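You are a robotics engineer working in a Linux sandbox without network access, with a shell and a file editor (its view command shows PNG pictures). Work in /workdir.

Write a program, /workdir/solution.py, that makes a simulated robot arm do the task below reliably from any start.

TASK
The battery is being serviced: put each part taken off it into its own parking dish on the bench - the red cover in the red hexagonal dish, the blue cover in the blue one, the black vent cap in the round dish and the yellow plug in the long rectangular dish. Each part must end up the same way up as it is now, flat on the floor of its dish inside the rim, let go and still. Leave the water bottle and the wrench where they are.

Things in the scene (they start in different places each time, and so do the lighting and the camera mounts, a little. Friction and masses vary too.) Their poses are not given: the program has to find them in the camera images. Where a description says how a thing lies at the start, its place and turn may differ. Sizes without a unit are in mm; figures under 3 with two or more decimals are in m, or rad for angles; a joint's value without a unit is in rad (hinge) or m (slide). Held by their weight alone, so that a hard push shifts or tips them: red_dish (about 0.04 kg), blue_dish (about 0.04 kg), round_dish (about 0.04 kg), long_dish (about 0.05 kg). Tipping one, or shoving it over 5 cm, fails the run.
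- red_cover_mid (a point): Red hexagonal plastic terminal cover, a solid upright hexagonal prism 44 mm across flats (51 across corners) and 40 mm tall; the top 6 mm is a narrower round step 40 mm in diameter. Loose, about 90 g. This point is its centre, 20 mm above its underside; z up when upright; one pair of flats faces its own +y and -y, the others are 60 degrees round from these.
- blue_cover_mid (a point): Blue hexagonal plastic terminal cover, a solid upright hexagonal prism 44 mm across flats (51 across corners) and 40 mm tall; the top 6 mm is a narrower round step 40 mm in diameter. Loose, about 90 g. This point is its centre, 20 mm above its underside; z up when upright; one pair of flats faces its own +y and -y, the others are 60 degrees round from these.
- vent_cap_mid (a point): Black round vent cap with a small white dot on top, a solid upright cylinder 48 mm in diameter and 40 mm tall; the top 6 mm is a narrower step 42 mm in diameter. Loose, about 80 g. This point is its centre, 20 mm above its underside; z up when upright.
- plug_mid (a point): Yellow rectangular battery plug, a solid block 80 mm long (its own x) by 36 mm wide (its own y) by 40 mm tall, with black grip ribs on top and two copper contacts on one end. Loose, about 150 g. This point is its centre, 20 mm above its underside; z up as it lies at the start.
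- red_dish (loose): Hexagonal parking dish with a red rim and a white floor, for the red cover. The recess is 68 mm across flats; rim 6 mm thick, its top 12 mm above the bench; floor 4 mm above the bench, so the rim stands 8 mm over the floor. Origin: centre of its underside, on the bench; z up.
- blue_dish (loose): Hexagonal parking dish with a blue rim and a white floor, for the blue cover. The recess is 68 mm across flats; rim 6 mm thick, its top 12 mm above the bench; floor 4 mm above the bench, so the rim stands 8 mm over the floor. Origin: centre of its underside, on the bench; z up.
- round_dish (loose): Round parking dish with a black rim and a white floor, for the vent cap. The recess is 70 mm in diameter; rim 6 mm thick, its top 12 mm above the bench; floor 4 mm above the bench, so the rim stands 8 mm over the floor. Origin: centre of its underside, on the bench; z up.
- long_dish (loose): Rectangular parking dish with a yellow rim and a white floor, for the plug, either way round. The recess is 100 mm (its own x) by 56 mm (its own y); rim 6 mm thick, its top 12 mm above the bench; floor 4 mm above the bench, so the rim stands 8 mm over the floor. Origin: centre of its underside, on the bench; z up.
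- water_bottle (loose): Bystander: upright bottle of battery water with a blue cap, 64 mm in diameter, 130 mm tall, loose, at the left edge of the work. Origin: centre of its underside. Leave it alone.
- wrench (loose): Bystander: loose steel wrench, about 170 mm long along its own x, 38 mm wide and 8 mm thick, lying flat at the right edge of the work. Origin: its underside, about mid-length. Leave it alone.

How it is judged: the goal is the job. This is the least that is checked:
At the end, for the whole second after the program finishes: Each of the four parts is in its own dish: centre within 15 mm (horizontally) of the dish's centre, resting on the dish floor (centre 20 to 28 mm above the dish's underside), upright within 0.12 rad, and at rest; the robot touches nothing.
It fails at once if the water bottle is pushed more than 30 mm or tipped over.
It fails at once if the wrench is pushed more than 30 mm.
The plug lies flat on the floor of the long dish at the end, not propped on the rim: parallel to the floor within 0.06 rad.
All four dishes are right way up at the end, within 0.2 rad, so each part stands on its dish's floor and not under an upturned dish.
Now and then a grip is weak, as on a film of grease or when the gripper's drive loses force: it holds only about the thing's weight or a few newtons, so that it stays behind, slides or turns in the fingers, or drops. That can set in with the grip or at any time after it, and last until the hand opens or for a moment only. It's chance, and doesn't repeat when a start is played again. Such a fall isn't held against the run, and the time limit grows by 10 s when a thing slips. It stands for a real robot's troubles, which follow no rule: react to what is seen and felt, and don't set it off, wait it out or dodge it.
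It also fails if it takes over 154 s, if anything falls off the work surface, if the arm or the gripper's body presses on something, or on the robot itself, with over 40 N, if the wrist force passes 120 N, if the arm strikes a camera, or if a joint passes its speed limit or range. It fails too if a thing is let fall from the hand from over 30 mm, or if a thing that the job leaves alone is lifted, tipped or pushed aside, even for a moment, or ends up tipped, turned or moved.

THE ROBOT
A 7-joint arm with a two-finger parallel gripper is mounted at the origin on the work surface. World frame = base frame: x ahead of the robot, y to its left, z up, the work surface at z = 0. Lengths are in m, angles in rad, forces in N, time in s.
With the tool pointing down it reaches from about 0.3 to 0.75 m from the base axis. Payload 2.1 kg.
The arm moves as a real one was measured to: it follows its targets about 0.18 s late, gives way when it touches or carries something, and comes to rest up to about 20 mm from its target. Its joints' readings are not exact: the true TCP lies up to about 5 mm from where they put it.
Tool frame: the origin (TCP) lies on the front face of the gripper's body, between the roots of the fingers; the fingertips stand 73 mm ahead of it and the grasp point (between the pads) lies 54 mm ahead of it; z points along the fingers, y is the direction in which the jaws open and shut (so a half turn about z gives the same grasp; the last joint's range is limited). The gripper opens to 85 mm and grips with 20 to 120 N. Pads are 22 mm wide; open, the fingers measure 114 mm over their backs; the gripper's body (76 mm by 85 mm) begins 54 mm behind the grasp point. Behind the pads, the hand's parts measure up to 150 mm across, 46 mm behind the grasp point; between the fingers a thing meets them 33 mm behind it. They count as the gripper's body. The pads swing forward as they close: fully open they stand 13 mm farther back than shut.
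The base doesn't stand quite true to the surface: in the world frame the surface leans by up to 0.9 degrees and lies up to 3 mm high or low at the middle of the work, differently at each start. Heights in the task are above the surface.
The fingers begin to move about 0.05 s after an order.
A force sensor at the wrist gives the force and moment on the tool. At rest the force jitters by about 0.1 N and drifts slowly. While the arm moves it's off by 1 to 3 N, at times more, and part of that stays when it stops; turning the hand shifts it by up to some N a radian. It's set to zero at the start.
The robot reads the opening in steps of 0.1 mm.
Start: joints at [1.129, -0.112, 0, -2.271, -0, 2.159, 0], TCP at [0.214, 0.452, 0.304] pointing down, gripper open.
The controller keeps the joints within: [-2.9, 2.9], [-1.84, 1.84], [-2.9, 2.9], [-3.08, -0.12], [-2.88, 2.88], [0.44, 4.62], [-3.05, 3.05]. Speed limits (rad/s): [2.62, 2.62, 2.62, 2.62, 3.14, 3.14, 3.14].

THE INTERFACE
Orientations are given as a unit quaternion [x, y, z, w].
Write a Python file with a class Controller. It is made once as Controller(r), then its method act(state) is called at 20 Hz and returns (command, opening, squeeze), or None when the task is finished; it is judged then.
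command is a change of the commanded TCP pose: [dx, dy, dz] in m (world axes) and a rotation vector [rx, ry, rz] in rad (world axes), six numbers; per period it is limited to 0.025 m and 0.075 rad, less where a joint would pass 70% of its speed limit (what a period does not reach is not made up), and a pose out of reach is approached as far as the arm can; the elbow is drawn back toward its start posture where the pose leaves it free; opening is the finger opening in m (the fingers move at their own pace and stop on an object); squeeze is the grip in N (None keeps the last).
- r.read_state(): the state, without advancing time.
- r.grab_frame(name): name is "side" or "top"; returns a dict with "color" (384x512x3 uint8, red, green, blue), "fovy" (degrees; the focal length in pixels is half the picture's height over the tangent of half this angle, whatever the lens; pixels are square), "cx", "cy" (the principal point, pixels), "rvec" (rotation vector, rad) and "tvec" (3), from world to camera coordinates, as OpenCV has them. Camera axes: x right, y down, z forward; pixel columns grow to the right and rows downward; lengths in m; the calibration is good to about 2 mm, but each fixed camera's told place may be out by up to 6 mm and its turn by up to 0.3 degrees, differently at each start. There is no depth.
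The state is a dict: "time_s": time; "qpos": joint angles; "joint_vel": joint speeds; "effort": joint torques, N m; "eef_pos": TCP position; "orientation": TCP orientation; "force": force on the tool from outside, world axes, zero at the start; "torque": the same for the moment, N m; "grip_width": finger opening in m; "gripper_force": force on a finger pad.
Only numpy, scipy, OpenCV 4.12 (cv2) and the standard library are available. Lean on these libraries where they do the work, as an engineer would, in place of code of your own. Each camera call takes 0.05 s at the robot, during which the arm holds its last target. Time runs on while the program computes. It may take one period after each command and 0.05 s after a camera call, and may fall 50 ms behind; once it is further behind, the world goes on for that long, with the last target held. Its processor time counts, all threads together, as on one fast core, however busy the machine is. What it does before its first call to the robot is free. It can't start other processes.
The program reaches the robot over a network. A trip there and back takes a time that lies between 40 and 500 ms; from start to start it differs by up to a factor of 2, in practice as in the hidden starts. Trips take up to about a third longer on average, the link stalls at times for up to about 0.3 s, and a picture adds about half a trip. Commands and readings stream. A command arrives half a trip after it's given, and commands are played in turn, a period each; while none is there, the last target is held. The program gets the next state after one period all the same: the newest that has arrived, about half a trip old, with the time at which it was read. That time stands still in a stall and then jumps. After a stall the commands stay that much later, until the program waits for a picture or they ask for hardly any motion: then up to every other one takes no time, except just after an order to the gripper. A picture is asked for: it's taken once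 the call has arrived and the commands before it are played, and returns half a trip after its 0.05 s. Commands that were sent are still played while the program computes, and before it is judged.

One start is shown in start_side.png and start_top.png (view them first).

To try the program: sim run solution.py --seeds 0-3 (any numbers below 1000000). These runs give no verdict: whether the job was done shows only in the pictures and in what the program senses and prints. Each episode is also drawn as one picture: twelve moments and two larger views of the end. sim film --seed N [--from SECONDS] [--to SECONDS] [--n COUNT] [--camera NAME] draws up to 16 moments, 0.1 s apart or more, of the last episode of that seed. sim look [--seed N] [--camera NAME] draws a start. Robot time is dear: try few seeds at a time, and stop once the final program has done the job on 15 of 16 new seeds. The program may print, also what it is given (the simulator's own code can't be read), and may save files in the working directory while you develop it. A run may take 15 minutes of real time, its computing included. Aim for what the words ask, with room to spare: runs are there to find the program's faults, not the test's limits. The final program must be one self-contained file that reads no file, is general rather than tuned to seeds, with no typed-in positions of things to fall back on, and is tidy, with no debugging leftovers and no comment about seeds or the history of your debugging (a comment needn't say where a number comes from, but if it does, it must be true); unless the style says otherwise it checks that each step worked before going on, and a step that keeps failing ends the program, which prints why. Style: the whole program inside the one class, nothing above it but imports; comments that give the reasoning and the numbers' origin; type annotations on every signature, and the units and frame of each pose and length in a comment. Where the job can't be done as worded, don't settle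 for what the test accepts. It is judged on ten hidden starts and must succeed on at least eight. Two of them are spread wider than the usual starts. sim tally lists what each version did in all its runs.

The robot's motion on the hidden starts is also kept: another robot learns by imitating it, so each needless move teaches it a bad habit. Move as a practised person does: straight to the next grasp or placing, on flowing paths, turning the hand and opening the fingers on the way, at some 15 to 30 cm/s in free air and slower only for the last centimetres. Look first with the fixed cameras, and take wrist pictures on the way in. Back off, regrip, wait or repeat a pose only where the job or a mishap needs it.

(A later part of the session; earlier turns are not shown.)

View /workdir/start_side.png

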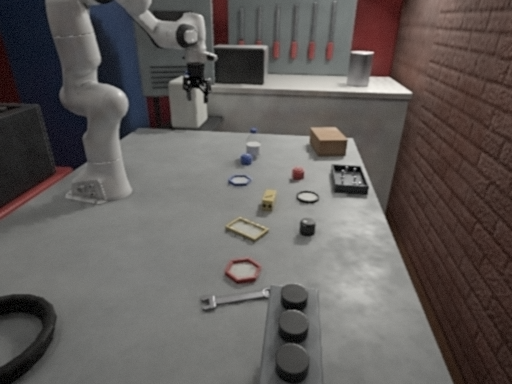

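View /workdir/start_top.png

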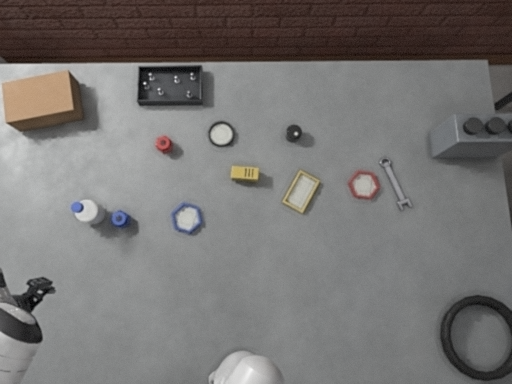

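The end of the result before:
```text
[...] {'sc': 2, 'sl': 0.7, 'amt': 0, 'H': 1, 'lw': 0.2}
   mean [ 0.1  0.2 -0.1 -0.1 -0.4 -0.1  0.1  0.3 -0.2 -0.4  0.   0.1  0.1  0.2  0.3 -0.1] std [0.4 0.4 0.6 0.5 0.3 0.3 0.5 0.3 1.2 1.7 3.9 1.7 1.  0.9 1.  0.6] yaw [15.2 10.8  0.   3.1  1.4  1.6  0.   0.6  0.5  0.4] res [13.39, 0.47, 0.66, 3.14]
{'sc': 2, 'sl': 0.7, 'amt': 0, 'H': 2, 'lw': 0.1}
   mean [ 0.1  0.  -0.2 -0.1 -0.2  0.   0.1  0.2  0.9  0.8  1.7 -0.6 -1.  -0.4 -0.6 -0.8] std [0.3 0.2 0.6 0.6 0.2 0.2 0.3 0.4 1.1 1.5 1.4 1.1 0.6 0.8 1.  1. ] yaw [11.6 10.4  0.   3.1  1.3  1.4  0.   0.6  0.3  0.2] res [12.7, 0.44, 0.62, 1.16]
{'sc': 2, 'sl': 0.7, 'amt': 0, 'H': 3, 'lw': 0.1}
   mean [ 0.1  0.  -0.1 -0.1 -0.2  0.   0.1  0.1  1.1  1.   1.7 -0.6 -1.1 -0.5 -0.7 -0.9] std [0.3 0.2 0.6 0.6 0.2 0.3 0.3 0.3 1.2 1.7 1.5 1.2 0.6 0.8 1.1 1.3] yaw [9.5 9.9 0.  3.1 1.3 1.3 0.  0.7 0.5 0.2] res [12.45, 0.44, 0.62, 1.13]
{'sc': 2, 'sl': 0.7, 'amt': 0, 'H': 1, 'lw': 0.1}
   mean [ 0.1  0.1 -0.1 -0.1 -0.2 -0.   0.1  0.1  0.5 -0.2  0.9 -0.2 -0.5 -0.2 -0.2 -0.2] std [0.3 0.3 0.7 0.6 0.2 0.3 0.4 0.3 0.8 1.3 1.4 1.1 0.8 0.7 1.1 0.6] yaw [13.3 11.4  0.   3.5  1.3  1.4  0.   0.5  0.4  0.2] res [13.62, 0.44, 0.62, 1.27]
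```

```bash
cd /workdir/dev; cat > exp_body.py <<'E'
import pickle
class Controller(V):
    sc,sl,amt,H,lw=2,.8,0,2,.15
    def __init__(s,r):
        super().__init__(); s.r=r; s.g=s.main(); s.log=[]; s.pics=[]; s.open=.085; s.sq=40; s.tag=''
    def act(s,st):
        s.st=st
        try: d=next(s.g)
        except StopIteration:
            pickle.dump((s.log,s.pics,s.P),open('/workdir/dev/exp.pkl','wb')); return None
        s.log.append((dict(st),s.c.copy(),s.open,s.tag))
        return d,s.open,s.sq
    def go(s,p,T,hold=0):
        a=s.c.copy(); n=int(T*20)
        for k in range(1,n+1):
            u=k/n; u=u**3*(10-15*u+6*u*u); t=a+(np.array(p)-a)*u; d=t-s.c; s.c=t
            yield [d[0],d[1],d[2],0,0,d[3]]
        for k in range(int(hold*20)): yield [0]*6
    def pic(s,n):
        s.pics.append((n,s.r.grab_frame(n),s.r.read_state(),s.tag))
    def main(s):
        s.pic('top'); s.pic('side'); top=s.view(s.pics[0][1]); c=s.search(top)
        P=[np.array([x[1],x[2],0,x[3]]) for x in c]
        s.P=P=[s.fit(top,i,P[i],[s.hull(top,j,P[j]) for j in range(8) if j!=i],yaws=(-.35,0,.35) if i<2 else (0,))[0] for i in range(8)]
        s.c=np.r_[s.st['eef_pos'],1.129]
        near=lambda a,b,m:b+(a-b+m/2)%m-m/2
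        for i,y0 in ((3,0),(0,0),(1,1.57)):
            p,d=P[i],P[i+4]; y=near(p[3],y0,s.sym[i]); y2=near(d[3],y,s.sym[i])
            s.tag='over'; yield from s.go([*s.c[:2],max(s.c[2],.2),s.c[3]],.8); yield from s.go([*p[:2],.2,y],2.2,1.2)
            s.tag='down'; yield from s.go([*p[:2],.11,y],1,1.0)
            for k in range(2):
                s.tag='fix'; e=np.r_[np.r_[p[:2],.082]-s.st['eef_pos'],0]; yield from s.go(s.c+e,.6,.8)
            s.tag='close'
            for w in np.arange(.085,.03,-.002 if i<3 else -.1): s.open=w; yield [0]*6
            s.open=0
            yield from s.go(s.c,.1,1.0); s.pic('side'); s.pic('top')
            s.tag='lift'; yield from s.go(s.c+[0,0,.08,0],.8)
            s.tag='carry'; yield from s.go([*d[:2],s.c[2],y2],1.6,.8)
            for k in range(2):
                s.tag='fix'; e=np.r_[np.r_[d[:2],.11]-s.st['eef_pos'],0]; yield from s.go(s.c+e,.6,.8)
            s.pic('side'); s.pic('top'); f0=s.st['force'][2]; s.tag='place'
            for k in range(60):
                s.c[2]-=.001; yield [0,0,-.001,0,0,0]
                if s.st['force'][2]-f0>5: break
            yield from s.go(s.c,.1,.6)
            s.tag='open'; s.open=.085; yield from s.go(s.c,.1,.8)
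        yield from s.go(s.c+[0,0,.12,0],1); yield from s.go([.3,.35,.3,1],2,.3); s.pic('top'); s.pic('side')
E
(sed '/^if __name__/,$d' vis.py; echo "V0=V"; sed -n '/^class V/,/^def run/p' vis2.py | sed '$d'; cat exp_body.py) > exp.py; cd ..; sim run dev/exp.py --seeds 0
```

```text
seed 0: ran (75.22 s, 0.37 s of it while the program computed)
  peaks (forces smoothed over 0.04 s; joint_speed as a share of its limit): {'wrist_N': 46.79, 'joint_speed': 0.55}
seed 0 drawn, picture: /workdir/pics/film_13_0.png
1 run
```

```bash
cd /workdir/dev; python3 -c "import matplotlib" ; cat > ana.py <<'E'
import pickle,numpy as np
from scipy.spatial.transform import Rotation as R
np.set_printoptions(precision=1,suppress=True,linewidth=220,floatmode='fixed')
log,pics,P=pickle.load(open('exp.pkl','rb'))
print(np.array(P)*1000)
import sys
for k,(st,c,o,tag) in enumerate(log):
    if k>int(sys.argv[2]) or k<int(sys.argv[1]): continue
    if tag not in('close','place','open') and k%3: continue
    e=(R.from_quat(st['orientation'])*R.from_euler('xz',[np.pi,c[3]]).inv()).as_rotvec()
    print(k,'%.2f'%st['time_s'],tag,c[:3]*1e3,(st['eef_pos']-c[:3])*1e3,np.degrees(e),'F',np.round(st['force'],2).tolist(),np.round(st['torque']*1e3).tolist(),'%.0f %.1f %.1f'%(o*1e3,st['grip_width']*1e3,st['gripper_force']))
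E
python3 ana.py 0 450
```

View /workdir/pics/film_13_0.png

```text
[[ 600.5  162.4    0.0  791.7]
 [ 479.9 -263.0    0.0  -71.0]
 [ 627.4 -211.3    0.0    0.0]
 [ 458.3  149.7    0.0 2607.5]
 [ 549.7 -129.8    0.0  550.3]
 [ 687.1  -82.6    0.0 -139.1]
 [ 714.1   68.7    0.0    0.0]
 [ 482.9   39.3    0.0 2802.5]]
0 0.00 over [213.6 451.6 302.0] [0.0 0.0 0.0] [-0.2  0.1 -0.0] F [0.0, 0.0, 0.0] [-2.0, -1.0, -3.0] 85 85.4 0.0
3 1.16 over [213.6 451.6 302.0] [ 0.0 -0.0  0.0] [-0.2  0.1 -0.0] F [-0.02, -0.29, -0.12] [-8.0, 6.0, -4.0] 85 85.4 0.0
6 1.33 over [213.6 451.6 302.0] [ 0.0  0.0 -0.0] [-0.2  0.1 -0.0] F [-0.06, 0.04, 0.04] [-5.0, -1.0, 2.0] 85 85.1 0.0
9 1.46 over [213.6 451.6 302.0] [ 0.0 -0.0 -0.0] [-0.2  0.1  0.0] F [-0.03, -0.12, -0.35] [6.0, -8.0, 4.0] 85 84.9 0.0
12 1.63 over [213.6 451.6 302.0] [0.0 0.0 0.0] [-0.2  0.1  0.0] F [-0.09, -0.2, 0.22] [-1.0, -1.0, -6.0] 85 84.9 0.0
15 1.77 over [213.6 451.6 302.0] [0.0 0.0 0.0] [-0.2  0.1 -0.0] F [0.06, 0.26, 0.26] [2.0, 0.0, -5.0] 85 84.9 0.0
18 1.92 over [214.3 450.8 301.7] [-0.7  0.9  0.3] [-0.2  0.1  0.3] F [0.14, -0.15, 0.08] [11.0, 1.0, -3.0] 85 84.9 0.0
21 2.05 over [218.6 445.4 300.0] [-5.0  6.2  2.1] [-0.2  0.1  1.9] F [0.04, -0.23, -0.23] [-2.0, -14.0, 5.0] 85 84.9 0.0
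24 2.22 over [228.6 433.1 295.8] [-15.0  18.6   6.3] [-0.2  0.1  5.9] F [0.04, 0.01, -0.09] [2.0, 5.0, 2.0] 85 84.9 0.0
27 2.38 over [245.1 412.7 288.9] [-31.5  38.9  13.1] [-0.2  0.1 12.3] F [-0.01, -0.12, -0.02] [3.0, -1.0, -3.0] 85 84.9 0.0
30 2.52 over [267.7 384.8 279.5] [-53.2  65.5  21.6] [-0.3  0.2 20.8] F [-0.8, 0.11, -0.13] [35.0, 23.0, 2.0] 85 84.9 0.0
33 2.64 over [295.1 351.0 268.0] [-75.5  94.2  29.9] [-0.5  0.5 29.6] F [-0.43, 0.47, -0.17] [38.0, 33.0, -10.0] 85 84.9 0.0
36 2.83 over [325.5 313.5 255.4] [-87.0 114.7  32.9] [-0.7  1.0 35.2] F [0.44, 1.8, -0.08] [84.0, 2.0, -1.0] 85 84.9 0.0
39 2.98 over [356.7 275.0 242.4] [-95.8 129.7  36.0] [-0.6  1.3 39.5] F [0.73, -1.29, 0.61] [73.0, -28.0, -9.0] 85 84.9 0.0
42 3.12 over [386.3 238.5 230.0] [-99.7 136.2  38.5] [-0.3  1.5 41.8] F [1.55, 0.2, -0.66] [36.0, -70.0, -0.0] 85 84.9 0.0
45 3.28 over [412.3 206.4 219.2] [-93.7 128.2  37.3] [-0.2  1.4 40.0] F [3.34, -1.86, -0.56] [11.0, -120.0, -18.0] 85 84.9 0.0
48 3.42 over [432.9 180.9 210.6] [-85.9 115.1  34.9] [-0.0  1.2 36.8] F [1.75, -2.04, 0.98] [-34.0, -157.0, -28.0] 85 84.9 0.0
51 3.55 over [447.3 163.2 204.6] [-77.4  98.6  33.3] [ 0.3  1.0 32.5] F [4.16, -4.59, -2.04] [-76.0, -148.0, -28.0] 85 84.9 0.0
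54 3.73 over [455.3 153.4 201.3] [-54.9  63.9  25.7] [ 0.4  0.6 22.5] F [3.69, -4.04, 0.41] [-105.0, -206.0, -36.0] 85 84.9 0.0
57 3.88 over [458.1 149.9 200.1] [-38.9  37.2  15.6] [ 0.2  0.5 14.8] F [4.81, -5.0, -0.61] [-151.0, -195.0, -48.0] 85 84.9 0.0
60 4.03 over [458.3 149.7 200.0] [-25.0  15.5   6.7] [-0.2  0.4  8.4] F [2.49, -4.81, 0.47] [-155.0, -189.0, -47.0] 85 84.9 0.0
63 4.16 over [458.3 149.7 200.0] [-16.1   4.3   2.4] [-0.5  0.4  4.8] F [3.7, -7.4, -0.78] [-147.0, -198.0, -57.0] 85 84.9 0.0
66 4.33 over [458.3 149.7 200.0] [-9.3 -2.5 -0.3] [-0.6  0.4  2.3] F [2.78, -5.21, -0.58] [-130.0, -176.0, -48.0] 85 84.9 0.0
69 4.48 over [458.3 149.7 200.0] [-7.3 -4.1 -0.8] [-0.6  0.4  1.6] F [3.16, -5.0, -0.4] [-123.0, -180.0, -53.0] 85 84.9 0.0
72 4.60 over [458.3 149.7 200.0] [-7.2 -3.7 -0.6] [-0.6  0.4  1.5] F [3.31, -4.96, -0.1] [-113.0, -166.0, -52.0] 85 84.9 0.0
75 4.78 over [458.3 149.7 200.0] [-7.3 -3.1 -0.6] [-0.6  0.4  1.4] F [2.89, -5.16, -0.39] [-106.0, -165.0, -50.0] 85 84.9 0.0
78 4.92 over [458.3 149.7 200.0] [-7.3 -3.1 -0.6] [-0.6  0.4  1.4] F [3.2, -4.98, -0.03] [-109.0, -158.0, -52.0] 85 84.9 0.0
81 5.05 over [458.3 149.7 200.0] [-7.3 -3.2 -0.6] [-0.6  0.4  1.4] F [2.76, -5.22, -0.11] [-112.0, -164.0, -58.0] 85 84.9 0.0
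84 5.23 down [458.3 149.7 199.9] [-7.2 -3.3 -0.4] [-0.6  0.4  1.4] F [2.98, -5.31, 0.01] [-112.0, -158.0, -45.0] 85 84.9 0.0
87 5.38 down [458.3 149.7 194.8] [-7.2 -3.2  4.7] [-0.6  0.4  1.4] F [3.15, -5.12, -0.07] [-107.0, -157.0, -58.0] 85 84.9 0.0
90 5.53 down [458.3 149.7 178.8] [-7.2 -3.2 20.6] [-0.7  0.4  1.4] F [2.95, -5.32, -0.46] [-117.0, -161.0, -45.0] 85 84.9 0.0
93 5.68 down [458.3 149.7 155.0] [-7.2 -3.2 44.5] [-0.7  0.4  1.4] F [3.09, -5.22, -0.02] [-108.0, -161.0, -52.0] 85 84.9 0.0
96 5.83 down [458.3 149.7 131.2] [-6.9 -3.1 67.3] [-0.6  0.3  1.4] F [3.1, -5.39, 0.04] [-114.0, -148.0, -57.0] 85 84.9 0.0
99 5.97 down [458.3 149.7 115.2] [-5.1 -2.3 76.6] [-0.6  0.2  1.2] F [3.49, -5.76, 1.51] [-117.0, -164.0, -52.0] 85 84.9 0.0
102 6.13 down [458.3 149.7 110.1] [-2.8 -1.0 62.5] [-0.5  0.0  0.9] F [2.34, -5.57, 0.56] [-113.0, -170.0, -58.0] 85 84.9 0.0
105 6.28 down [458.3 149.7 110.0] [-2.6 -0.4 36.4] [-0.7  0.1  0.5] F [1.43, -5.5, 0.12] [-109.0, -161.0, -59.0] 85 84.9 0.0
108 6.43 down [458.3 149.7 110.0] [-3.2 -0.3 12.7] [-0.9  0.3  0.3] F [2.37, -5.34, -1.31] [-94.0, -173.0, -55.0] 85 84.9 0.0
111 6.57 down [458.3 149.7 110.0] [-4.2 -0.8  0.1] [-1.0  0.5  0.2] F [2.19, -6.11, -1.32] [-94.0, -164.0, -53.0] 85 84.9 0.0
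114 6.73 down [458.3 149.7 110.0] [-4.5 -1.0 -2.9] [-1.0  0.6  0.2] F [3.45, -5.08, 0.19] [-83.0, -206.0, -54.0] 85 84.9 0.0
117 6.88 down [458.3 149.7 110.0] [-4.4 -1.0 -2.9] [-1.0  0.6  0.1] F [2.93, -4.94, -0.18] [-93.0, -160.0, -50.0] 85 84.9 0.0
120 7.03 down [458.3 149.7 110.0] [-4.4 -0.9 -3.0] [-0.9  0.6  0.1] F [3.09, -5.05, -0.3] [-104.0, -164.0, -54.0] 85 84.9 0.0
123 7.17 down [458.3 149.7 110.0] [-4.5 -0.8 -3.0] [-0.9  0.6  0.1] F [2.76, -4.72, -0.19] [-102.0, -170.0, -51.0] 85 84.9 0.0
126 7.28 fix [458.7 149.7 107.4] [-4.9 -0.8 -0.4] [-0.8  0.7  0.1] F [3.22, -4.83, -0.14] [-99.0, -162.0, -58.0] 85 84.9 0.0
129 7.47 fix [460.5 150.1  97.5] [-6.7 -1.0  9.4] [-0.8  0.7  0.1] F [3.1, -5.27, -0.17] [-109.0, -169.0, -48.0] 85 84.9 0.0
132 7.62 fix [462.3 150.4  87.6] [-8.5 -1.3 19.3] [-0.7  0.7  0.1] F [3.15, -4.96, -0.56] [-109.0, -175.0, -52.0] 85 84.9 0.0
135 7.78 fix [462.7 150.4  85.0] [-8.8 -1.2 21.9] [-0.6  0.7  0.1] F [3.49, -4.72, -0.64] [-99.0, -177.0, -52.0] 85 84.9 0.0
138 7.92 fix [462.7 150.4  85.0] [-8.2 -1.0 20.6] [-0.6  0.5  0.0] F [3.21, -3.94, 0.89] [-105.0, -184.0, -54.0] 85 84.9 0.0
141 8.08 fix [462.7 150.4  85.0] [-8.1 -1.4 11.7] [-0.6  0.3  0.0] F [3.45, -4.6, 0.21] [-107.0, -173.0, -55.0] 85 84.9 0.0
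144 8.23 fix [462.7 150.4  85.0] [-8.8 -1.9  2.6] [-0.7  0.5  0.0] F [2.87, -5.28, 0.21] [-113.0, -153.0, -56.0] 85 84.9 0.0
147 8.35 fix [462.7 150.4  85.0] [-8.6 -1.9 -0.2] [-0.7  0.6  0.0] F [2.65, -5.87, 0.36] [-113.0, -173.0, -59.0] 85 84.9 0.0
150 8.53 fix [462.7 150.4  85.0] [-7.5 -1.3  0.2] [-0.6  0.5  0.0] F [2.98, -5.04, -0.18] [-104.0, -176.0, -54.0] 85 84.9 0.0
153 8.68 fix [462.8 150.5  84.9] [-7.1 -1.1  0.6] [-0.6  0.5  0.0] F [3.03, -5.43, -0.31] [-118.0, -171.0, -58.0] 85 84.9 0.0
156 8.83 fix [463.6 150.6  83.8] [-7.9 -1.2  1.6] [-0.5  0.5 -0.0] F [3.01, -5.33, -0.14] [-116.0, -166.0, -61.0] 85 84.9 0.0
159 8.98 fix [464.8 150.8  82.3] [-9.1 -1.3  3.1] [-0.5  0.5 -0.0] F [2.88, -5.48, 0.13] [-125.0, -172.0, -56.0] 85 84.9 0.0
162 9.11 fix [465.3 150.8  81.6] [-9.7 -1.4  3.8] [-0.5  0.5 -0.0] F [2.81, -5.51, -0.04] [-121.0, -162.0, -50.0] 85 84.9 0.0
165 9.28 fix [465.3 150.8  81.6] [-9.6 -1.3  3.9] [-0.4  0.5 -0.0] F [2.97, -5.21, 0.27] [-121.0, -170.0, -60.0] 85 84.9 0.0
168 9.42 fix [465.3 150.8  81.6] [-9.1 -1.3  3.7] [-0.4  0.5 -0.1] F [3.07, -5.42, 0.04] [-132.0, -158.0, -44.0] 85 84.9 0.0
171 9.58 fix [465.3 150.8  81.6] [-8.4 -1.2  2.8] [-0.4  0.5 -0.1] F [3.14, -5.48, -0.13] [-128.0, -168.0, -49.0] 85 84.9 0.0
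174 9.72 fix [465.3 150.8  81.6] [-8.1 -1.1  2.0] [-0.4  0.6 -0.1] F [2.87, -5.62, -0.46] [-131.0, -175.0, -55.0] 85 84.9 0.0
177 9.88 fix [465.3 150.8  81.6] [-8.0 -1.0  1.8] [-0.4  0.6 -0.1] F [3.03, -5.53, -0.12] [-136.0, -164.0, -57.0] 85 84.9 0.0
180 10.03 close [465.3 150.8  81.6] [-7.9 -0.9  1.9] [-0.4  0.6 -0.1] F [3.13, -5.58, -0.18] [-132.0, -170.0, -54.0] 85 84.9 0.0
181 10.08 close [465.3 150.8  81.6] [-7.9 -0.9  1.9] [-0.4  0.6 -0.1] F [3.12, -5.46, -0.06] [-124.0, -166.0, -65.0] 0 84.9 0.0
182 10.13 close [465.3 150.8  81.6] [-7.9 -0.9  1.9] [-0.3  0.6 -0.1] F [3.24, -5.8, -0.06] [-134.0, -160.0, -52.0] 0 84.9 0.0
183 10.14 close [465.3 150.8  81.6] [-7.9 -0.9  1.9] [-0.3  0.6 -0.1] F [2.88, -5.49, 0.08] [-134.0, -172.0, -50.0] 0 84.9 0.0
184 10.19 close [465.3 150.8  81.6] [-7.9 -0.9  1.9] [-0.3  0.6 -0.1] F [3.29, -5.37, 0.21] [-136.0, -171.0, -52.0] 0 84.9 0.0
185 10.28 close [465.3 150.8  81.6] [-7.9 -0.9  1.9] [-0.3  0.6 -0.1] F [3.08, -5.86, 0.18] [-136.0, -174.0, -59.0] 0 84.9 0.0
186 10.32 close [465.3 150.8  81.6] [-7.9 -0.9  1.9] [-0.3  0.6 -0.1] F [2.99, -5.91, 0.04] [-122.0, -179.0, -58.0] 0 84.9 0.0
187 10.38 close [465.3 150.8  81.6] [-8.0 -0.9  1.9] [-0.3  0.6 -0.1] F [3.19, -5.71, 0.22] [-130.0, -169.0, -59.0] 0 84.9 0.0
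188 10.43 close [465.3 150.8  81.6] [-8.0 -0.9  1.9] [-0.3  0.6 -0.1] F [3.2, -5.83, -0.18] [-130.0, -178.0, -55.0] 0 83.6 0.0
189 10.48 close [465.3 150.8  81.6] [-7.9 -0.8  1.9] [-0.3  0.6 -0.1] F [3.29, -5.62, 0.1] [-130.0, -172.0, -58.0] 0 77.3 0.0
190 10.53 close [465.3 150.8  81.6] [-7.9 -0.8  1.9] [-0.3  0.6 -0.1] F [3.21, -5.56, 0.01] [-130.0, -176.0, -56.0] 0 70.6 0.0
191 10.57 close [465.3 150.8  81.6] [-7.9 -0.8  1.9] [-0.3  0.6 -0.1] F [2.85, -5.67, 0.16] [-135.0, -166.0, -56.0] 0 64.7 0.0
192 10.61 close [465.3 150.8  81.6] [-7.9 -0.8  1.9] [-0.3  0.6 -0.1] F [3.02, -5.75, -0.08] [-131.0, -172.0, -58.0] 0 59.9 0.0
193 10.66 close [465.3 150.8  81.6] [-7.9 -0.8  1.9] [-0.3  0.6 -0.1] F [3.42, -5.83, 0.12] [-139.0, -175.0, -60.0] 0 52.3 0.0
194 10.69 close [465.3 150.8  81.6] [-8.0 -0.8  1.9] [-0.3  0.6 -0.1] F [3.11, -5.54, 0.32] [-123.0, -173.0, -60.0] 0 47.3 0.0
195 10.78 close [465.3 150.8  81.6] [-7.6 -0.7  2.2] [-0.2  0.6 -0.1] F [3.01, -6.04, 0.23] [-94.0, -362.0, -64.0] 0 35.6 41.2
196 10.82 close [465.3 150.8  81.6] [-7.0 -0.5  2.5] [-0.2  0.5 -0.1] F [3.42, -5.72, -1.26] [-110.0, -205.0, -63.0] 0 35.6 41.2
197 10.86 close [465.3 150.8  81.6] [-7.0 -0.5  2.3] [-0.2  0.5 -0.1] F [3.27, -5.51, -1.31] [-102.0, -209.0, -52.0] 0 35.6 41.2
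198 10.91 close [465.3 150.8  81.6] [-7.0 -0.5  2.1] [-0.2  0.5 -0.2] F [3.84, -5.34, -0.23] [-105.0, -225.0, -51.0] 0 35.6 41.4
199 10.97 close [465.3 150.8  81.6] [-7.0 -0.5  2.1] [-0.2  0.5 -0.2] F [2.85, -5.57, 0.46] [-64.0, -75.0, -47.0] 0 35.6 41.6
200 11.03 close [465.3 150.8  81.6] [-7.0 -0.5  2.1] [-0.2  0.5 -0.2] F [2.64, -5.38, 1.41] [-124.0, -68.0, -38.0] 0 35.6 41.6
201 11.08 close [465.3 150.8  81.6] [-7.0 -0.5  2.1] [-0.2  0.5 -0.2] F [2.81, -5.68, 0.9] [-128.0, -73.0, -39.0] 0 35.6 41.6
202 11.13 close [465.3 150.8  81.6] [-7.0 -0.5  2.1] [-0.2  0.5 -0.2] F [2.88, -5.83, 0.85] [-126.0, -77.0, -39.0] 0 35.6 41.6
204 12.07 lift [465.3 150.8  82.9] [-7.0 -0.5  0.8] [-0.2  0.6 -0.2] F [2.63, -5.33, 1.18] [-162.0, -85.0, -49.0] 0 35.6 41.6
207 12.25 lift [465.3 150.8  96.0] [ -7.0  -0.5 -12.3] [-0.2  0.6 -0.2] F [2.79, -5.47, 1.19] [-155.0, -84.0, -41.0] 0 35.6 41.6
210 12.39 lift [465.3 150.8 121.6] [ -7.0  -0.5 -37.9] [-0.2  0.6 -0.2] F [2.87, -5.53, 1.21] [-159.0, -81.0, -38.0] 0 35.6 41.6
213 12.54 lift [465.3 150.8 147.2] [ -6.9  -0.5 -63.5] [-0.2  0.6 -0.2] F [2.9, -5.45, -0.99] [-153.0, -137.0, -50.0] 0 35.6 41.4
216 12.70 lift [465.3 150.8 160.3] [ -5.4   0.3 -74.8] [-0.1  0.4 -0.2] F [2.89, -5.92, -2.83] [-109.0, -164.0, -57.0] 0 35.6 41.3
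219 12.85 carry [465.3 150.8 161.6] [ -2.7   1.6 -62.4] [ 0.0  0.4 -0.2] F [2.21, -5.27, -2.83] [-120.0, -154.0, -53.0] 0 35.6 41.3
222 13.00 carry [465.6 149.0 161.6] [ -0.5   4.7 -36.8] [ 0.2  0.4 -0.3] F [3.72, -6.31, -1.51] [-115.0, -199.0, -56.0] 0 35.6 41.3
225 13.15 carry [466.6 142.7 161.6] [ -1.0  11.4 -14.2] [ 0.4  0.1 -1.0] F [4.07, -5.78, -1.04] [-138.0, -167.0, -65.0] 0 35.6 41.3
228 13.28 carry [468.5 130.8 161.6] [-2.6 23.2 -5.2] [ 0.5 -0.1 -2.2] F [2.73, -5.19, -1.87] [-161.0, -147.0, -62.0] 0 35.6 41.3
231 13.45 carry [471.1 114.2 161.6] [-5.2 38.9 -4.5] [ 0.5 -0.0 -3.9] F [2.47, -4.62, -1.35] [-119.0, -130.0, -63.0] 0 35.6 41.3
234 13.60 carry [474.1  95.1 161.6] [-7.3 54.6 -4.6] [ 0.4 -0.0 -5.9] F [2.91, -4.78, -2.29] [-103.0, -152.0, -52.0] 0 35.6 41.3
237 13.74 carry [477.1  75.9 161.6] [-8.7 66.0 -5.2] [ 0.3  0.0 -7.1] F [2.54, -4.46, -1.44] [-88.0, -165.0, -62.0] 0 35.6 41.3
240 13.89 carry [479.8  59.4 161.6] [-8.5 68.3 -6.1] [ 0.3  0.1 -7.3] F [2.84, -4.93, -2.19] [-84.0, -150.0, -57.0] 0 35.6 41.3
243 14.03 carry [481.6  47.5 161.6] [-7.1 63.3 -6.8] [ 0.2  0.2 -6.9] F [1.88, -5.41, -1.81] [-108.0, -159.0, -58.0] 0 35.6 41.3
246 14.19 carry [482.6  41.1 161.6] [-4.0 46.7 -7.3] [ 0.1  0.3 -5.5] F [2.98, -4.94, -2.03] [-144.0, -166.0, -55.0] 0 35.6 41.3
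249 14.35 carry [482.9  39.3 161.6] [-1.1 28.9 -7.3] [-0.0  0.3 -3.8] F [3.7, -4.81, -1.93] [-130.0, -174.0, -51.0] 0 35.6 41.3
252 14.49 carry [482.9  39.3 161.6] [ 0.6 15.5 -7.3] [-0.0  0.2 -2.5] F [3.39, -4.47, -1.46] [-148.0, -165.0, -60.0] 0 35.6 41.3
255 14.63 carry [482.9  39.3 161.6] [ 1.4  7.5 -7.3] [-0.1  0.2 -1.7] F [3.39, -5.41, -2.23] [-154.0, -159.0, -55.0] 0 35.6 41.3
258 14.78 carry [482.9  39.3 161.6] [ 1.7  4.4 -7.3] [-0.1  0.2 -1.3] F [3.55, -4.69, -1.57] [-120.0, -165.0, -49.0] 0 35.6 41.3
261 14.94 carry [482.9  39.3 161.6] [ 1.7  4.0 -7.3] [-0.1  0.2 -1.1] F [3.26, -4.76, -1.87] [-105.0, -160.0, -49.0] 0 35.6 41.3
264 15.10 carry [482.9  39.3 161.6] [ 1.8  4.0 -7.3] [-0.1  0.2 -1.1] F [3.54, -4.16, -1.74] [-91.0, -156.0, -57.0] 0 35.6 41.3
267 15.25 fix [482.9  39.3 161.4] [ 1.8  3.7 -7.1] [-0.1  0.2 -1.1] F [3.36, -4.28, -1.61] [-103.0, -163.0, -54.0] 0 35.6 41.3
270 15.40 fix [482.5  38.5 152.3] [2.2 4.1 2.0] [-0.0  0.2 -1.2] F [3.27, -4.57, -1.77] [-104.0, -148.0, -51.0] 0 35.6 41.3
273 15.55 fix [481.8  36.9 132.7] [ 3.0  5.7 21.6] [-0.0  0.2 -1.2] F [3.24, -4.89, -2.12] [-117.0, -148.0, -57.0] 0 35.6 41.3
276 15.68 fix [481.2  35.7 118.9] [ 3.5  6.9 35.4] [-0.0  0.3 -1.2] F [3.69, -4.65, -1.79] [-109.0, -166.0, -59.0] 0 35.6 41.3
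279 15.85 fix [481.1  35.6 117.3] [ 2.1  6.7 35.7] [-0.0  0.4 -1.2] F [3.45, -4.22, -1.29] [-94.0, -170.0, -51.0] 0 35.6 41.3
282 16.00 fix [481.1  35.6 117.3] [-1.0  5.0 26.8] [-0.1  0.6 -1.1] F [3.11, -4.41, -0.1] [-101.0, -166.0, -49.0] 0 35.6 41.3
285 16.15 fix [481.1  35.6 117.3] [-3.3  2.9  9.6] [-0.2  0.7 -1.1] F [3.89, -4.58, -3.06] [-106.0, -154.0, -50.0] 0 35.6 41.3
288 16.28 fix [481.1  35.6 117.3] [-4.6  1.9 -2.0] [-0.3  1.0 -1.0] F [3.23, -4.97, -2.95] [-96.0, -170.0, -43.0] 0 35.6 41.3
291 16.40 fix [481.1  35.6 117.3] [-5.1  2.0 -5.2] [-0.4  1.1 -1.0] F [2.57, -4.83, -2.33] [-97.0, -155.0, -39.0] 0 35.6 41.2
294 16.58 fix [481.1  35.6 117.3] [-5.0  2.3 -5.2] [-0.3  1.1 -1.0] F [3.38, -4.42, -1.71] [-87.0, -192.0, -49.0] 0 35.6 41.2
297 16.72 fix [481.8  35.7 117.1] [-5.6  2.2 -5.0] [-0.3  1.1 -1.0] F [3.26, -4.13, -1.66] [-100.0, -189.0, -46.0] 0 35.6 41.3
300 16.90 fix [484.5  36.3 116.2] [-8.3  1.7 -4.1] [-0.3  1.1 -1.0] F [3.5, -4.26, -1.83] [-96.0, -182.0, -57.0] 0 35.6 41.2
303 17.02 fix [487.2  36.8 115.4] [-11.0   1.2  -3.3] [-0.2  1.1 -1.0] F [3.23, -4.59, -1.84] [-96.0, -187.0, -52.0] 0 35.6 41.2
306 17.18 fix [487.9  36.9 115.2] [-11.7   1.2  -3.1] [-0.2  1.1 -1.0] F [3.33, -4.36, -1.84] [-98.0, -178.0, -47.0] 0 35.6 41.2
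309 17.35 fix [487.9  36.9 115.2] [-11.5   1.4  -3.0] [-0.2  1.0 -1.0] F [3.37, -4.67, -2.12] [-105.0, -180.0, -53.0] 0 35.6 41.2
312 17.50 fix [487.9  36.9 115.2] [-10.8   1.8  -2.5] [-0.2  0.9 -1.0] F [3.0, -4.86, -2.11] [-111.0, -163.0, -47.0] 0 35.6 41.2
315 17.65 fix [487.9  36.9 115.2] [-9.6  2.2 -1.7] [-0.1  0.8 -1.0] F [3.09, -4.58, -2.66] [-109.0, -172.0, -51.0] 0 35.6 41.3
318 17.78 fix [487.9  36.9 115.2] [-9.1  2.3 -1.4] [-0.1  0.7 -1.0] F [2.9, -4.54, -2.15] [-103.0, -154.0, -48.0] 0 35.6 41.3
321 17.93 fix [487.9  36.9 115.2] [-9.1  2.2 -1.4] [-0.1  0.7 -1.0] F [2.98, -4.33, -2.0] [-97.0, -158.0, -47.0] 0 35.6 41.3
323 18.05 place [487.9  36.9 114.2] [-9.1  2.2 -0.4] [-0.1  0.8 -1.0] F [3.01, -4.48, -2.02] [-103.0, -159.0, -52.0] 0 35.6 41.3
324 18.99 place [487.9  36.9 113.2] [-9.1  2.3  0.6] [-0.0  0.8 -1.0] F [2.95, -4.7, -2.12] [-104.0, -165.0, -58.0] 0 35.6 41.2
325 19.05 place [487.9  36.9 112.2] [-9.1  2.3  1.6] [-0.0  0.8 -1.0] F [3.25, -4.66, -2.07] [-110.0, -162.0, -59.0] 0 35.6 41.2
326 19.07 place [487.9  36.9 111.2] [-9.1  2.3  2.6] [-0.0  0.8 -1.0] F [3.11, -4.86, -2.1] [-106.0, -163.0, -58.0] 0 35.6 41.2
327 19.12 place [487.9  36.9 110.2] [-9.1  2.3  3.6] [-0.0  0.8 -1.0] F [3.13, -4.75, -2.01] [-109.0, -161.0, -50.0] 0 35.6 41.3
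328 19.18 place [487.9  36.9 109.2] [-9.1  2.3  4.6] [-0.0  0.8 -1.0] F [3.03, -4.39, -2.12] [-110.0, -162.0, -49.0] 0 35.6 41.3
329 19.25 place [487.9  36.9 108.2] [-9.1  2.3  5.6] [-0.0  0.8 -1.0] F [3.08, -4.49, -2.05] [-106.0, -168.0, -45.0] 0 35.6 41.3
330 19.30 place [487.9  36.9 107.2] [-9.1  2.3  6.6] [-0.0  0.8 -1.0] F [2.82, -4.6, -1.98] [-120.0, -169.0, -53.0] 0 35.6 41.3
331 19.35 place [487.9  36.9 106.2] [-9.2  2.3  7.5] [-0.0  0.8 -1.0] F [3.01, -4.7, -2.27] [-104.0, -168.0, -43.0] 0 35.6 41.3
332 19.39 place [487.9  36.9 105.2] [-9.3  2.3  8.3] [-0.0  0.8 -1.0] F [2.99, -4.46, -2.04] [-105.0, -161.0, -52.0] 0 35.6 41.3
333 19.44 place [487.9  36.9 104.2] [-9.3  2.3  8.9] [-0.0  0.8 -1.0] F [2.99, -4.32, -2.07] [-110.0, -162.0, -54.0] 0 35.6 41.3
334 19.50 place [487.9  36.9 103.2] [-9.4  2.3  9.1] [-0.0  0.8 -1.0] F [3.21, -4.4, -1.73] [-99.0, -165.0, -41.0] 0 35.6 41.3
335 19.54 place [487.9  36.9 102.2] [-9.4  2.3  9.5] [-0.0  0.8 -1.0] F [3.39, -4.66, -1.48] [-95.0, -191.0, -47.0] 0 35.6 41.3
336 19.60 place [487.9  36.9 101.2] [-9.5  2.3  9.3] [-0.0  0.8 -1.0] F [3.84, -4.02, -1.99] [-89.0, -177.0, -45.0] 0 35.6 41.3
337 19.64 place [487.9  36.9 100.2] [-9.5  2.3  9.5] [-0.0  0.8 -1.0] F [3.3, -3.72, -1.52] [-86.0, -177.0, -52.0] 0 35.6 41.3
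338 19.68 place [487.9  36.9  99.2] [-9.6  2.3  9.8] [-0.1  0.8 -1.0] F [3.15, -4.22, -2.03] [-97.0, -173.0, -49.0] 0 35.6 41.3
339 19.73 place [487.9  36.9  98.2] [-9.6  2.3  9.8] [-0.1  0.8 -1.0] F [2.98, -4.37, -1.48] [-86.0, -176.0, -55.0] 0 35.6 41.3
340 19.80 place [487.9  36.9  97.2] [-9.7  2.2  9.3] [-0.1  0.8 -1.0] F [3.09, -4.06, -1.73] [-101.0, -172.0, -57.0] 0 35.6 41.3
341 19.84 place [487.9  36.9  96.2] [-9.8  2.2  9.5] [-0.1  0.8 -1.0] F [3.01, -4.69, -2.23] [-93.0, -178.0, -51.0] 0 35.6 41.3
342 19.89 place [487.9  36.9  95.2] [-9.8  2.2  9.5] [-0.1  0.9 -1.0] F [2.81, -4.65, -1.77] [-96.0, -179.0, -46.0] 0 35.6 41.3
343 19.95 place [487.9  36.9  94.2] [-9.8  2.2  9.3] [-0.1  0.9 -1.0] F [3.03, -4.97, -1.47] [-97.0, -175.0, -47.0] 0 35.6 41.3
344 19.99 place [487.9  36.9  93.2] [-9.9  2.2  9.5] [-0.1  0.9 -1.0] F [3.71, -4.46, -1.46] [-96.0, -170.0, -49.0] 0 35.6 41.3
345 20.05 place [487.9  36.9  92.2] [-9.9  2.2  9.4] [-0.1  0.9 -1.0] F [3.05, -4.62, -2.17] [-88.0, -174.0, -46.0] 0 35.6 41.3
346 20.09 place [487.9  36.9  91.2] [-9.9  2.2  9.6] [-0.1  0.9 -1.0] F [3.68, -4.41, -1.9] [-76.0, -175.0, -53.0] 0 35.6 41.3
347 20.12 place [487.9  36.9  90.2] [-9.9  2.2  9.9] [-0.1  0.9 -1.0] F [3.27, -4.59, -1.56] [-87.0, -173.0, -47.0] 0 35.6 41.3
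348 20.20 place [487.9  36.9  89.2] [-9.9  2.2  9.5] [-0.1  0.9 -1.0] F [3.39, -4.7, -1.47] [-90.0, -170.0, -57.0] 0 35.6 41.3
349 20.23 place [487.9  36.9  88.2] [-9.8  2.2 10.0] [-0.1  0.9 -1.0] F [2.79, -4.4, -1.88] [-102.0, -180.0, -53.0] 0 35.6 41.3
350 20.27 place [487.9  36.9  87.2] [-9.8  2.2 10.2] [-0.1  0.9 -1.0] F [3.39, -4.84, -1.83] [-107.0, -178.0, -43.0] 0 35.6 41.3
351 20.35 place [487.9  36.9  86.2] [-9.8  2.2  9.5] [-0.1  0.9 -1.0] F [3.12, -4.65, -1.84] [-105.0, -175.0, -53.0] 0 35.6 41.3
352 20.39 place [487.9  36.9  85.2] [-9.8  2.2  9.7] [-0.1  0.9 -1.0] F [3.41, -4.6, -1.44] [-110.0, -183.0, -51.0] 0 35.6 41.3
353 20.43 place [487.9  36.9  84.2] [-9.8  2.2  9.9] [-0.1  0.9 -1.0] F [3.53, -4.61, -1.69] [-105.0, -169.0, -47.0] 0 35.6 41.3
354 20.49 place [487.9  36.9  83.2] [-9.8  2.2  9.8] [-0.1  0.9 -1.0] F [3.05, -4.63, -2.04] [-105.0, -182.0, -55.0] 0 35.6 41.3
355 20.54 place [487.9  36.9  82.2] [-9.8  2.2  9.8] [-0.1  0.9 -1.0] F [3.54, -4.61, -1.43] [-92.0, -186.0, -56.0] 0 35.6 41.3
356 20.59 place [487.9  36.9  81.2] [-9.8  2.2  9.8] [-0.1  0.9 -1.0] F [4.16, -4.57, -1.99] [-86.0, -183.0, -43.0] 0 35.6 41.3
357 20.61 place [487.9  36.9  80.2] [-9.8  2.2 10.5] [-0.1  0.9 -1.0] F [3.89, -4.34, -1.97] [-101.0, -181.0, -47.0] 0 35.6 41.3
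358 20.65 place [487.9  36.9  79.2] [-9.8  2.2 10.7] [-0.1  0.9 -1.0] F [3.73, -4.63, -2.01] [-97.0, -183.0, -50.0] 0 35.6 41.3
359 20.74 place [487.9  36.9  78.2] [-9.3  2.2 10.7] [-0.1  0.7 -1.0] F [2.83, -4.54, -1.3] [-90.0, -203.0, -51.0] 0 35.6 41.3
360 20.79 place [487.9  36.9  77.2] [-9.0  2.2 11.6] [-0.1  0.7 -1.0] F [2.43, -4.61, 1.54] [-100.0, -50.0, -53.0] 0 35.6 41.6
361 20.85 place [487.9  36.9  76.2] [-8.7  2.3 12.6] [-0.1  0.6 -1.0] F [2.9, -4.68, 1.01] [-129.0, -130.0, -63.0] 0 35.6 41.5
362 20.88 place [487.9  36.9  76.2] [-8.6  2.3 12.5] [-0.1  0.6 -1.0] F [2.2, -4.82, 2.99] [-237.0, 75.0, -53.0] 0 35.6 41.8
363 20.93 place [487.9  36.9  76.2] [-8.5  2.3 12.5] [-0.1  0.6 -1.0] F [2.32, -4.76, 2.03] [-204.0, 37.0, -54.0] 0 35.6 41.7
364 20.97 place [487.9  36.9  76.2] [-8.4  2.3 12.5] [-0.1  0.6 -1.0] F [2.15, -4.72, 3.2] [-214.0, 149.0, -57.0] 0 35.6 41.7
365 21.03 place [487.9  36.9  76.2] [-8.3  2.3 12.5] [-0.1  0.5 -1.0] F [1.75, -4.44, 4.46] [-206.0, 243.0, -62.0] 0 35.6 41.7
366 21.08 place [487.9  36.9  76.2] [-8.3  2.3 12.5] [-0.1  0.5 -1.0] F [1.67, -4.81, 5.06] [-215.0, 305.0, -59.0] 0 35.6 41.8
367 21.15 place [487.9  36.9  76.2] [-8.2  2.3 12.5] [-0.0  0.5 -1.0] F [1.58, -4.39, 6.08] [-230.0, 401.0, -55.0] 0 35.6 41.8
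368 21.20 place [487.9  36.9  76.2] [-8.1  2.3 12.5] [-0.0  0.5 -1.0] F [1.22, -4.47, 7.1] [-228.0, 463.0, -62.0] 0 35.6 41.9
369 21.25 place [487.9  36.9  76.2] [-8.0  2.3 12.5] [-0.0  0.4 -1.0] F [1.22, -4.6, 7.59] [-242.0, 527.0, -61.0] 0 35.6 41.9
370 21.29 place [487.9  36.9  76.2] [-7.9  2.3 12.5] [-0.0  0.4 -1.0] F [1.26, -4.34, 7.52] [-232.0, 545.0, -59.0] 0 35.6 41.9
371 21.35 place [487.9  36.9  76.2] [-7.9  2.3 12.5] [-0.0  0.4 -1.0] F [0.99, -4.62, 7.54] [-230.0, 546.0, -58.0] 0 35.6 41.9
372 21.40 place [487.9  36.9  76.2] [-7.9  2.3 12.5] [-0.0  0.4 -1.0] F [1.14, -4.25, 7.67] [-243.0, 537.0, -54.0] 0 35.6 41.9
373 21.45 place [487.9  36.9  76.2] [-7.9  2.2 12.5] [-0.0  0.4 -1.0] F [1.28, -4.54, 7.65] [-232.0, 544.0, -59.0] 0 35.6 41.9
374 21.50 place [487.9  36.9  76.2] [-7.9  2.2 12.5] [-0.0  0.4 -1.0] F [0.97, -4.42, 7.48] [-242.0, 537.0, -51.0] 0 35.6 41.9
375 21.55 place [487.9  36.9  76.2] [-7.9  2.2 12.5] [-0.0  0.4 -1.0] F [0.71, -4.18, 7.59] [-233.0, 532.0, -58.0] 0 35.6 41.9
376 21.59 open [487.9  36.9  76.2] [-7.9  2.2 12.5] [-0.0  0.4 -1.0] F [1.14, -4.64, 7.42] [-228.0, 529.0, -52.0] 85 35.6 41.9
377 21.64 open [487.9  36.9  76.2] [-7.9  2.2 12.5] [-0.0  0.4 -1.0] F [1.04, -4.36, 7.44] [-239.0, 532.0, -53.0] 85 35.6 41.9
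378 21.70 open [487.9  36.9  76.2] [-7.9  2.2 12.5] [-0.0  0.4 -1.0] F [0.95, -4.55, 7.41] [-237.0, 528.0, -51.0] 85 35.6 41.9
379 21.75 open [487.9  36.9  76.2] [-7.9  2.2 12.5] [-0.0  0.4 -1.0] F [1.03, -4.04, 7.4] [-242.0, 529.0, -54.0] 85 35.6 41.9
380 21.78 open [487.9  36.9  76.2] [-7.9  2.2 12.5] [-0.0  0.4 -1.0] F [1.32, -4.49, 7.63] [-236.0, 529.0, -46.0] 85 35.6 41.9
381 21.83 open [487.9  36.9  76.2] [-7.9  2.2 12.5] [-0.0  0.4 -1.0] F [1.06, -4.28, 7.61] [-246.0, 532.0, -52.0] 85 35.6 41.9
382 21.90 open [487.9  36.9  76.2] [-7.9  2.2 12.5] [-0.0  0.4 -1.0] F [1.0, -4.33, 7.63] [-245.0, 541.0, -40.0] 85 35.6 41.9
383 21.95 open [487.9  36.9  76.2] [-7.9  2.2 12.0] [-0.0  0.4 -1.0] F [3.21, -4.07, 0.88] [-93.0, -148.0, -46.0] 85 40.3 0.0
384 22.00 open [487.9  36.9  76.2] [-8.1  2.2 10.3] [-0.0  0.4 -1.0] F [2.85, -3.98, 1.03] [-93.0, -170.0, -64.0] 85 47.5 0.0
385 22.05 open [487.9  36.9  76.2] [-8.4  2.2  8.1] [-0.0  0.4 -1.0] F [1.04, -6.38, 8.37] [-442.0, 165.0, -33.0] 85 54.9 5.0
386 22.10 open [487.9  36.9  76.2] [-8.1  1.8  6.9] [-0.0  0.4 -1.0] F [3.4, -4.97, 0.89] [-116.0, -183.0, -52.0] 85 62.3 0.0
387 22.15 open [487.9  36.9  76.2] [-8.2  1.6  5.5] [-0.0  0.5 -1.1] F [3.21, -4.43, -0.59] [-116.0, -169.0, -49.0] 85 69.3 0.0
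388 22.15 open [487.9  36.9  76.2] [-8.2  1.6  5.5] [-0.0  0.5 -1.1] F [3.21, -4.43, -0.59] [-116.0, -169.0, -49.0] 85 69.3 0.0
389 22.15 open [487.9  36.9  76.2] [-8.2  1.6  5.5] [-0.0  0.5 -1.1] F [3.21, -4.43, -0.59] [-116.0, -169.0, -49.0] 85 69.3 0.0
390 22.15 open [487.9  36.9  76.2] [-8.2  1.6  5.5] [-0.0  0.5 -1.1] F [3.21, -4.43, -0.59] [-116.0, -169.0, -49.0] 85 69.3 0.0
391 22.35 open [487.9  36.9  76.2] [-8.6  2.0  1.6] [-0.1  0.7 -1.0] F [3.21, -3.86, -0.37] [-89.0, -166.0, -52.0] 85 84.9 0.0
392 22.40 open [487.9  36.9  76.2] [-8.5  2.1  1.4] [-0.1  0.7 -1.0] F [3.16, -4.12, -0.09] [-92.0, -158.0, -47.0] 85 84.9 0.0
393 22.45 open [487.9  36.9  76.2] [-8.4  2.2  1.4] [-0.1  0.7 -1.0] F [3.39, -4.15, -0.08] [-96.0, -168.0, -54.0] 85 84.9 0.0
396 22.60 over [487.9  36.9  82.2] [-8.0  2.3 -4.4] [-0.0  0.6 -1.0] F [3.16, -4.23, 0.01] [-94.0, -159.0, -49.0] 85 84.9 0.0
399 22.73 over [487.9  36.9 110.3] [ -7.9   2.3 -32.4] [-0.0  0.6 -1.0] F [3.3, -4.6, -0.39] [-106.0, -163.0, -50.0] 85 84.9 0.0
402 22.90 over [487.9  36.9 152.4] [ -7.9   2.3 -74.6] [-0.0  0.6 -1.0] F [3.37, -4.47, -0.23] [-95.0, -165.0, -53.0] 85 84.9 0.0
405 23.04 over [487.9  36.9 187.2] [  -7.0    2.4 -108.8] [-0.0  0.5 -1.0] F [2.86, -4.85, -0.2] [-110.0, -131.0, -49.0] 85 84.9 0.0
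408 23.19 over [487.9  36.9 199.7] [  -3.0    2.9 -113.3] [ 0.0  0.2 -1.0] F [1.64, -4.33, -2.41] [-86.0, -129.0, -43.0] 85 84.9 0.0
411 23.35 over [488.0  37.0 200.0] [  1.3   3.7 -81.6] [ 0.2  0.4 -1.0] F [3.89, -3.8, -1.26] [-100.0, -165.0, -46.0] 85 84.9 0.0
414 23.50 over [489.3  38.5 200.0] [  2.8   2.9 -36.7] [ 0.4  0.2 -1.0] F [3.07, -2.28, -0.51] [-121.0, -186.0, -46.0] 85 84.9 0.0
417 23.62 over [492.9  42.6 200.0] [-1.9 -1.3 -8.3] [ 0.5 -0.4 -1.2] F [4.22, -4.14, 1.98] [-125.0, -117.0, -48.0] 85 84.9 0.0
420 23.77 over [499.5  49.9 200.0] [-9.2 -8.9  3.0] [ 0.6 -0.7 -1.4] F [3.26, -4.24, 1.14] [-119.0, -132.0, -61.0] 85 84.9 0.0
423 23.93 over [509.0  60.5 200.0] [-19.5 -19.2   1.6] [ 0.5 -0.5 -1.8] F [3.69, -4.89, -0.51] [-126.0, -147.0, -62.0] 85 84.9 0.0
426 24.06 over [521.0  73.8 200.0] [-31.9 -31.0   0.4] [ 0.5 -0.3 -2.1] F [3.25, -4.47, -1.0] [-129.0, -150.0, -58.0] 85 84.9 0.0
429 24.06 over [534.6  89.0 200.0] [-45.5 -46.2   0.4] [ 0.5 -0.3 -2.7] F [3.25, -4.47, -1.0] [-129.0, -150.0, -58.0] 85 84.9 0.0
432 24.36 over [549.0 105.0 200.0] [-55.2 -52.4   0.0] [ 0.6 -0.5 -2.2] F [2.64, -4.2, 0.35] [-91.0, -156.0, -57.0] 85 84.9 0.0
435 24.50 over [563.0 120.6 200.0] [-64.6 -64.2  -0.4] [ 0.6 -0.6 -2.5] F [2.99, -4.59, -0.21] [-85.0, -152.0, -43.0] 85 84.9 0.0
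438 24.70 over [575.6 134.7 200.0] [-70.4 -72.3  -0.5] [ 0.7 -0.7 -2.4] F [2.07, -4.87, -0.4] [-159.0, -88.0, -46.0] 85 84.9 0.0
441 24.83 over [586.0 146.2 200.0] [-71.4 -72.5   0.7] [ 0.8 -0.7 -2.1] F [3.3, -4.03, -0.87] [-155.0, -109.0, -62.0] 85 84.9 0.0
444 24.99 over [593.6 154.7 200.0] [-65.1 -63.4   1.3] [ 0.9 -0.7 -1.7] F [2.37, -5.62, -0.31] [-112.0, -131.0, -58.0] 85 84.9 0.0
447 25.13 over [598.2 159.9 200.0] [-56.4 -52.8   1.0] [ 0.9 -0.7 -1.3] F [3.13, -4.64, -0.14] [-99.0, -134.0, -52.0] 85 84.9 0.0
450 25.30 over [600.2 162.1 200.0] [-42.9 -38.1   0.2] [ 0.9 -0.6 -0.7] F [3.07, -4.71, 0.38] [-93.0, -132.0, -43.0] 85 84.9 0.0
Traceback (most recent call last):
  File "<string>", line 1, in <module>
    import matplotlib
ModuleNotFoundError: No module named 'matplotlib'
```

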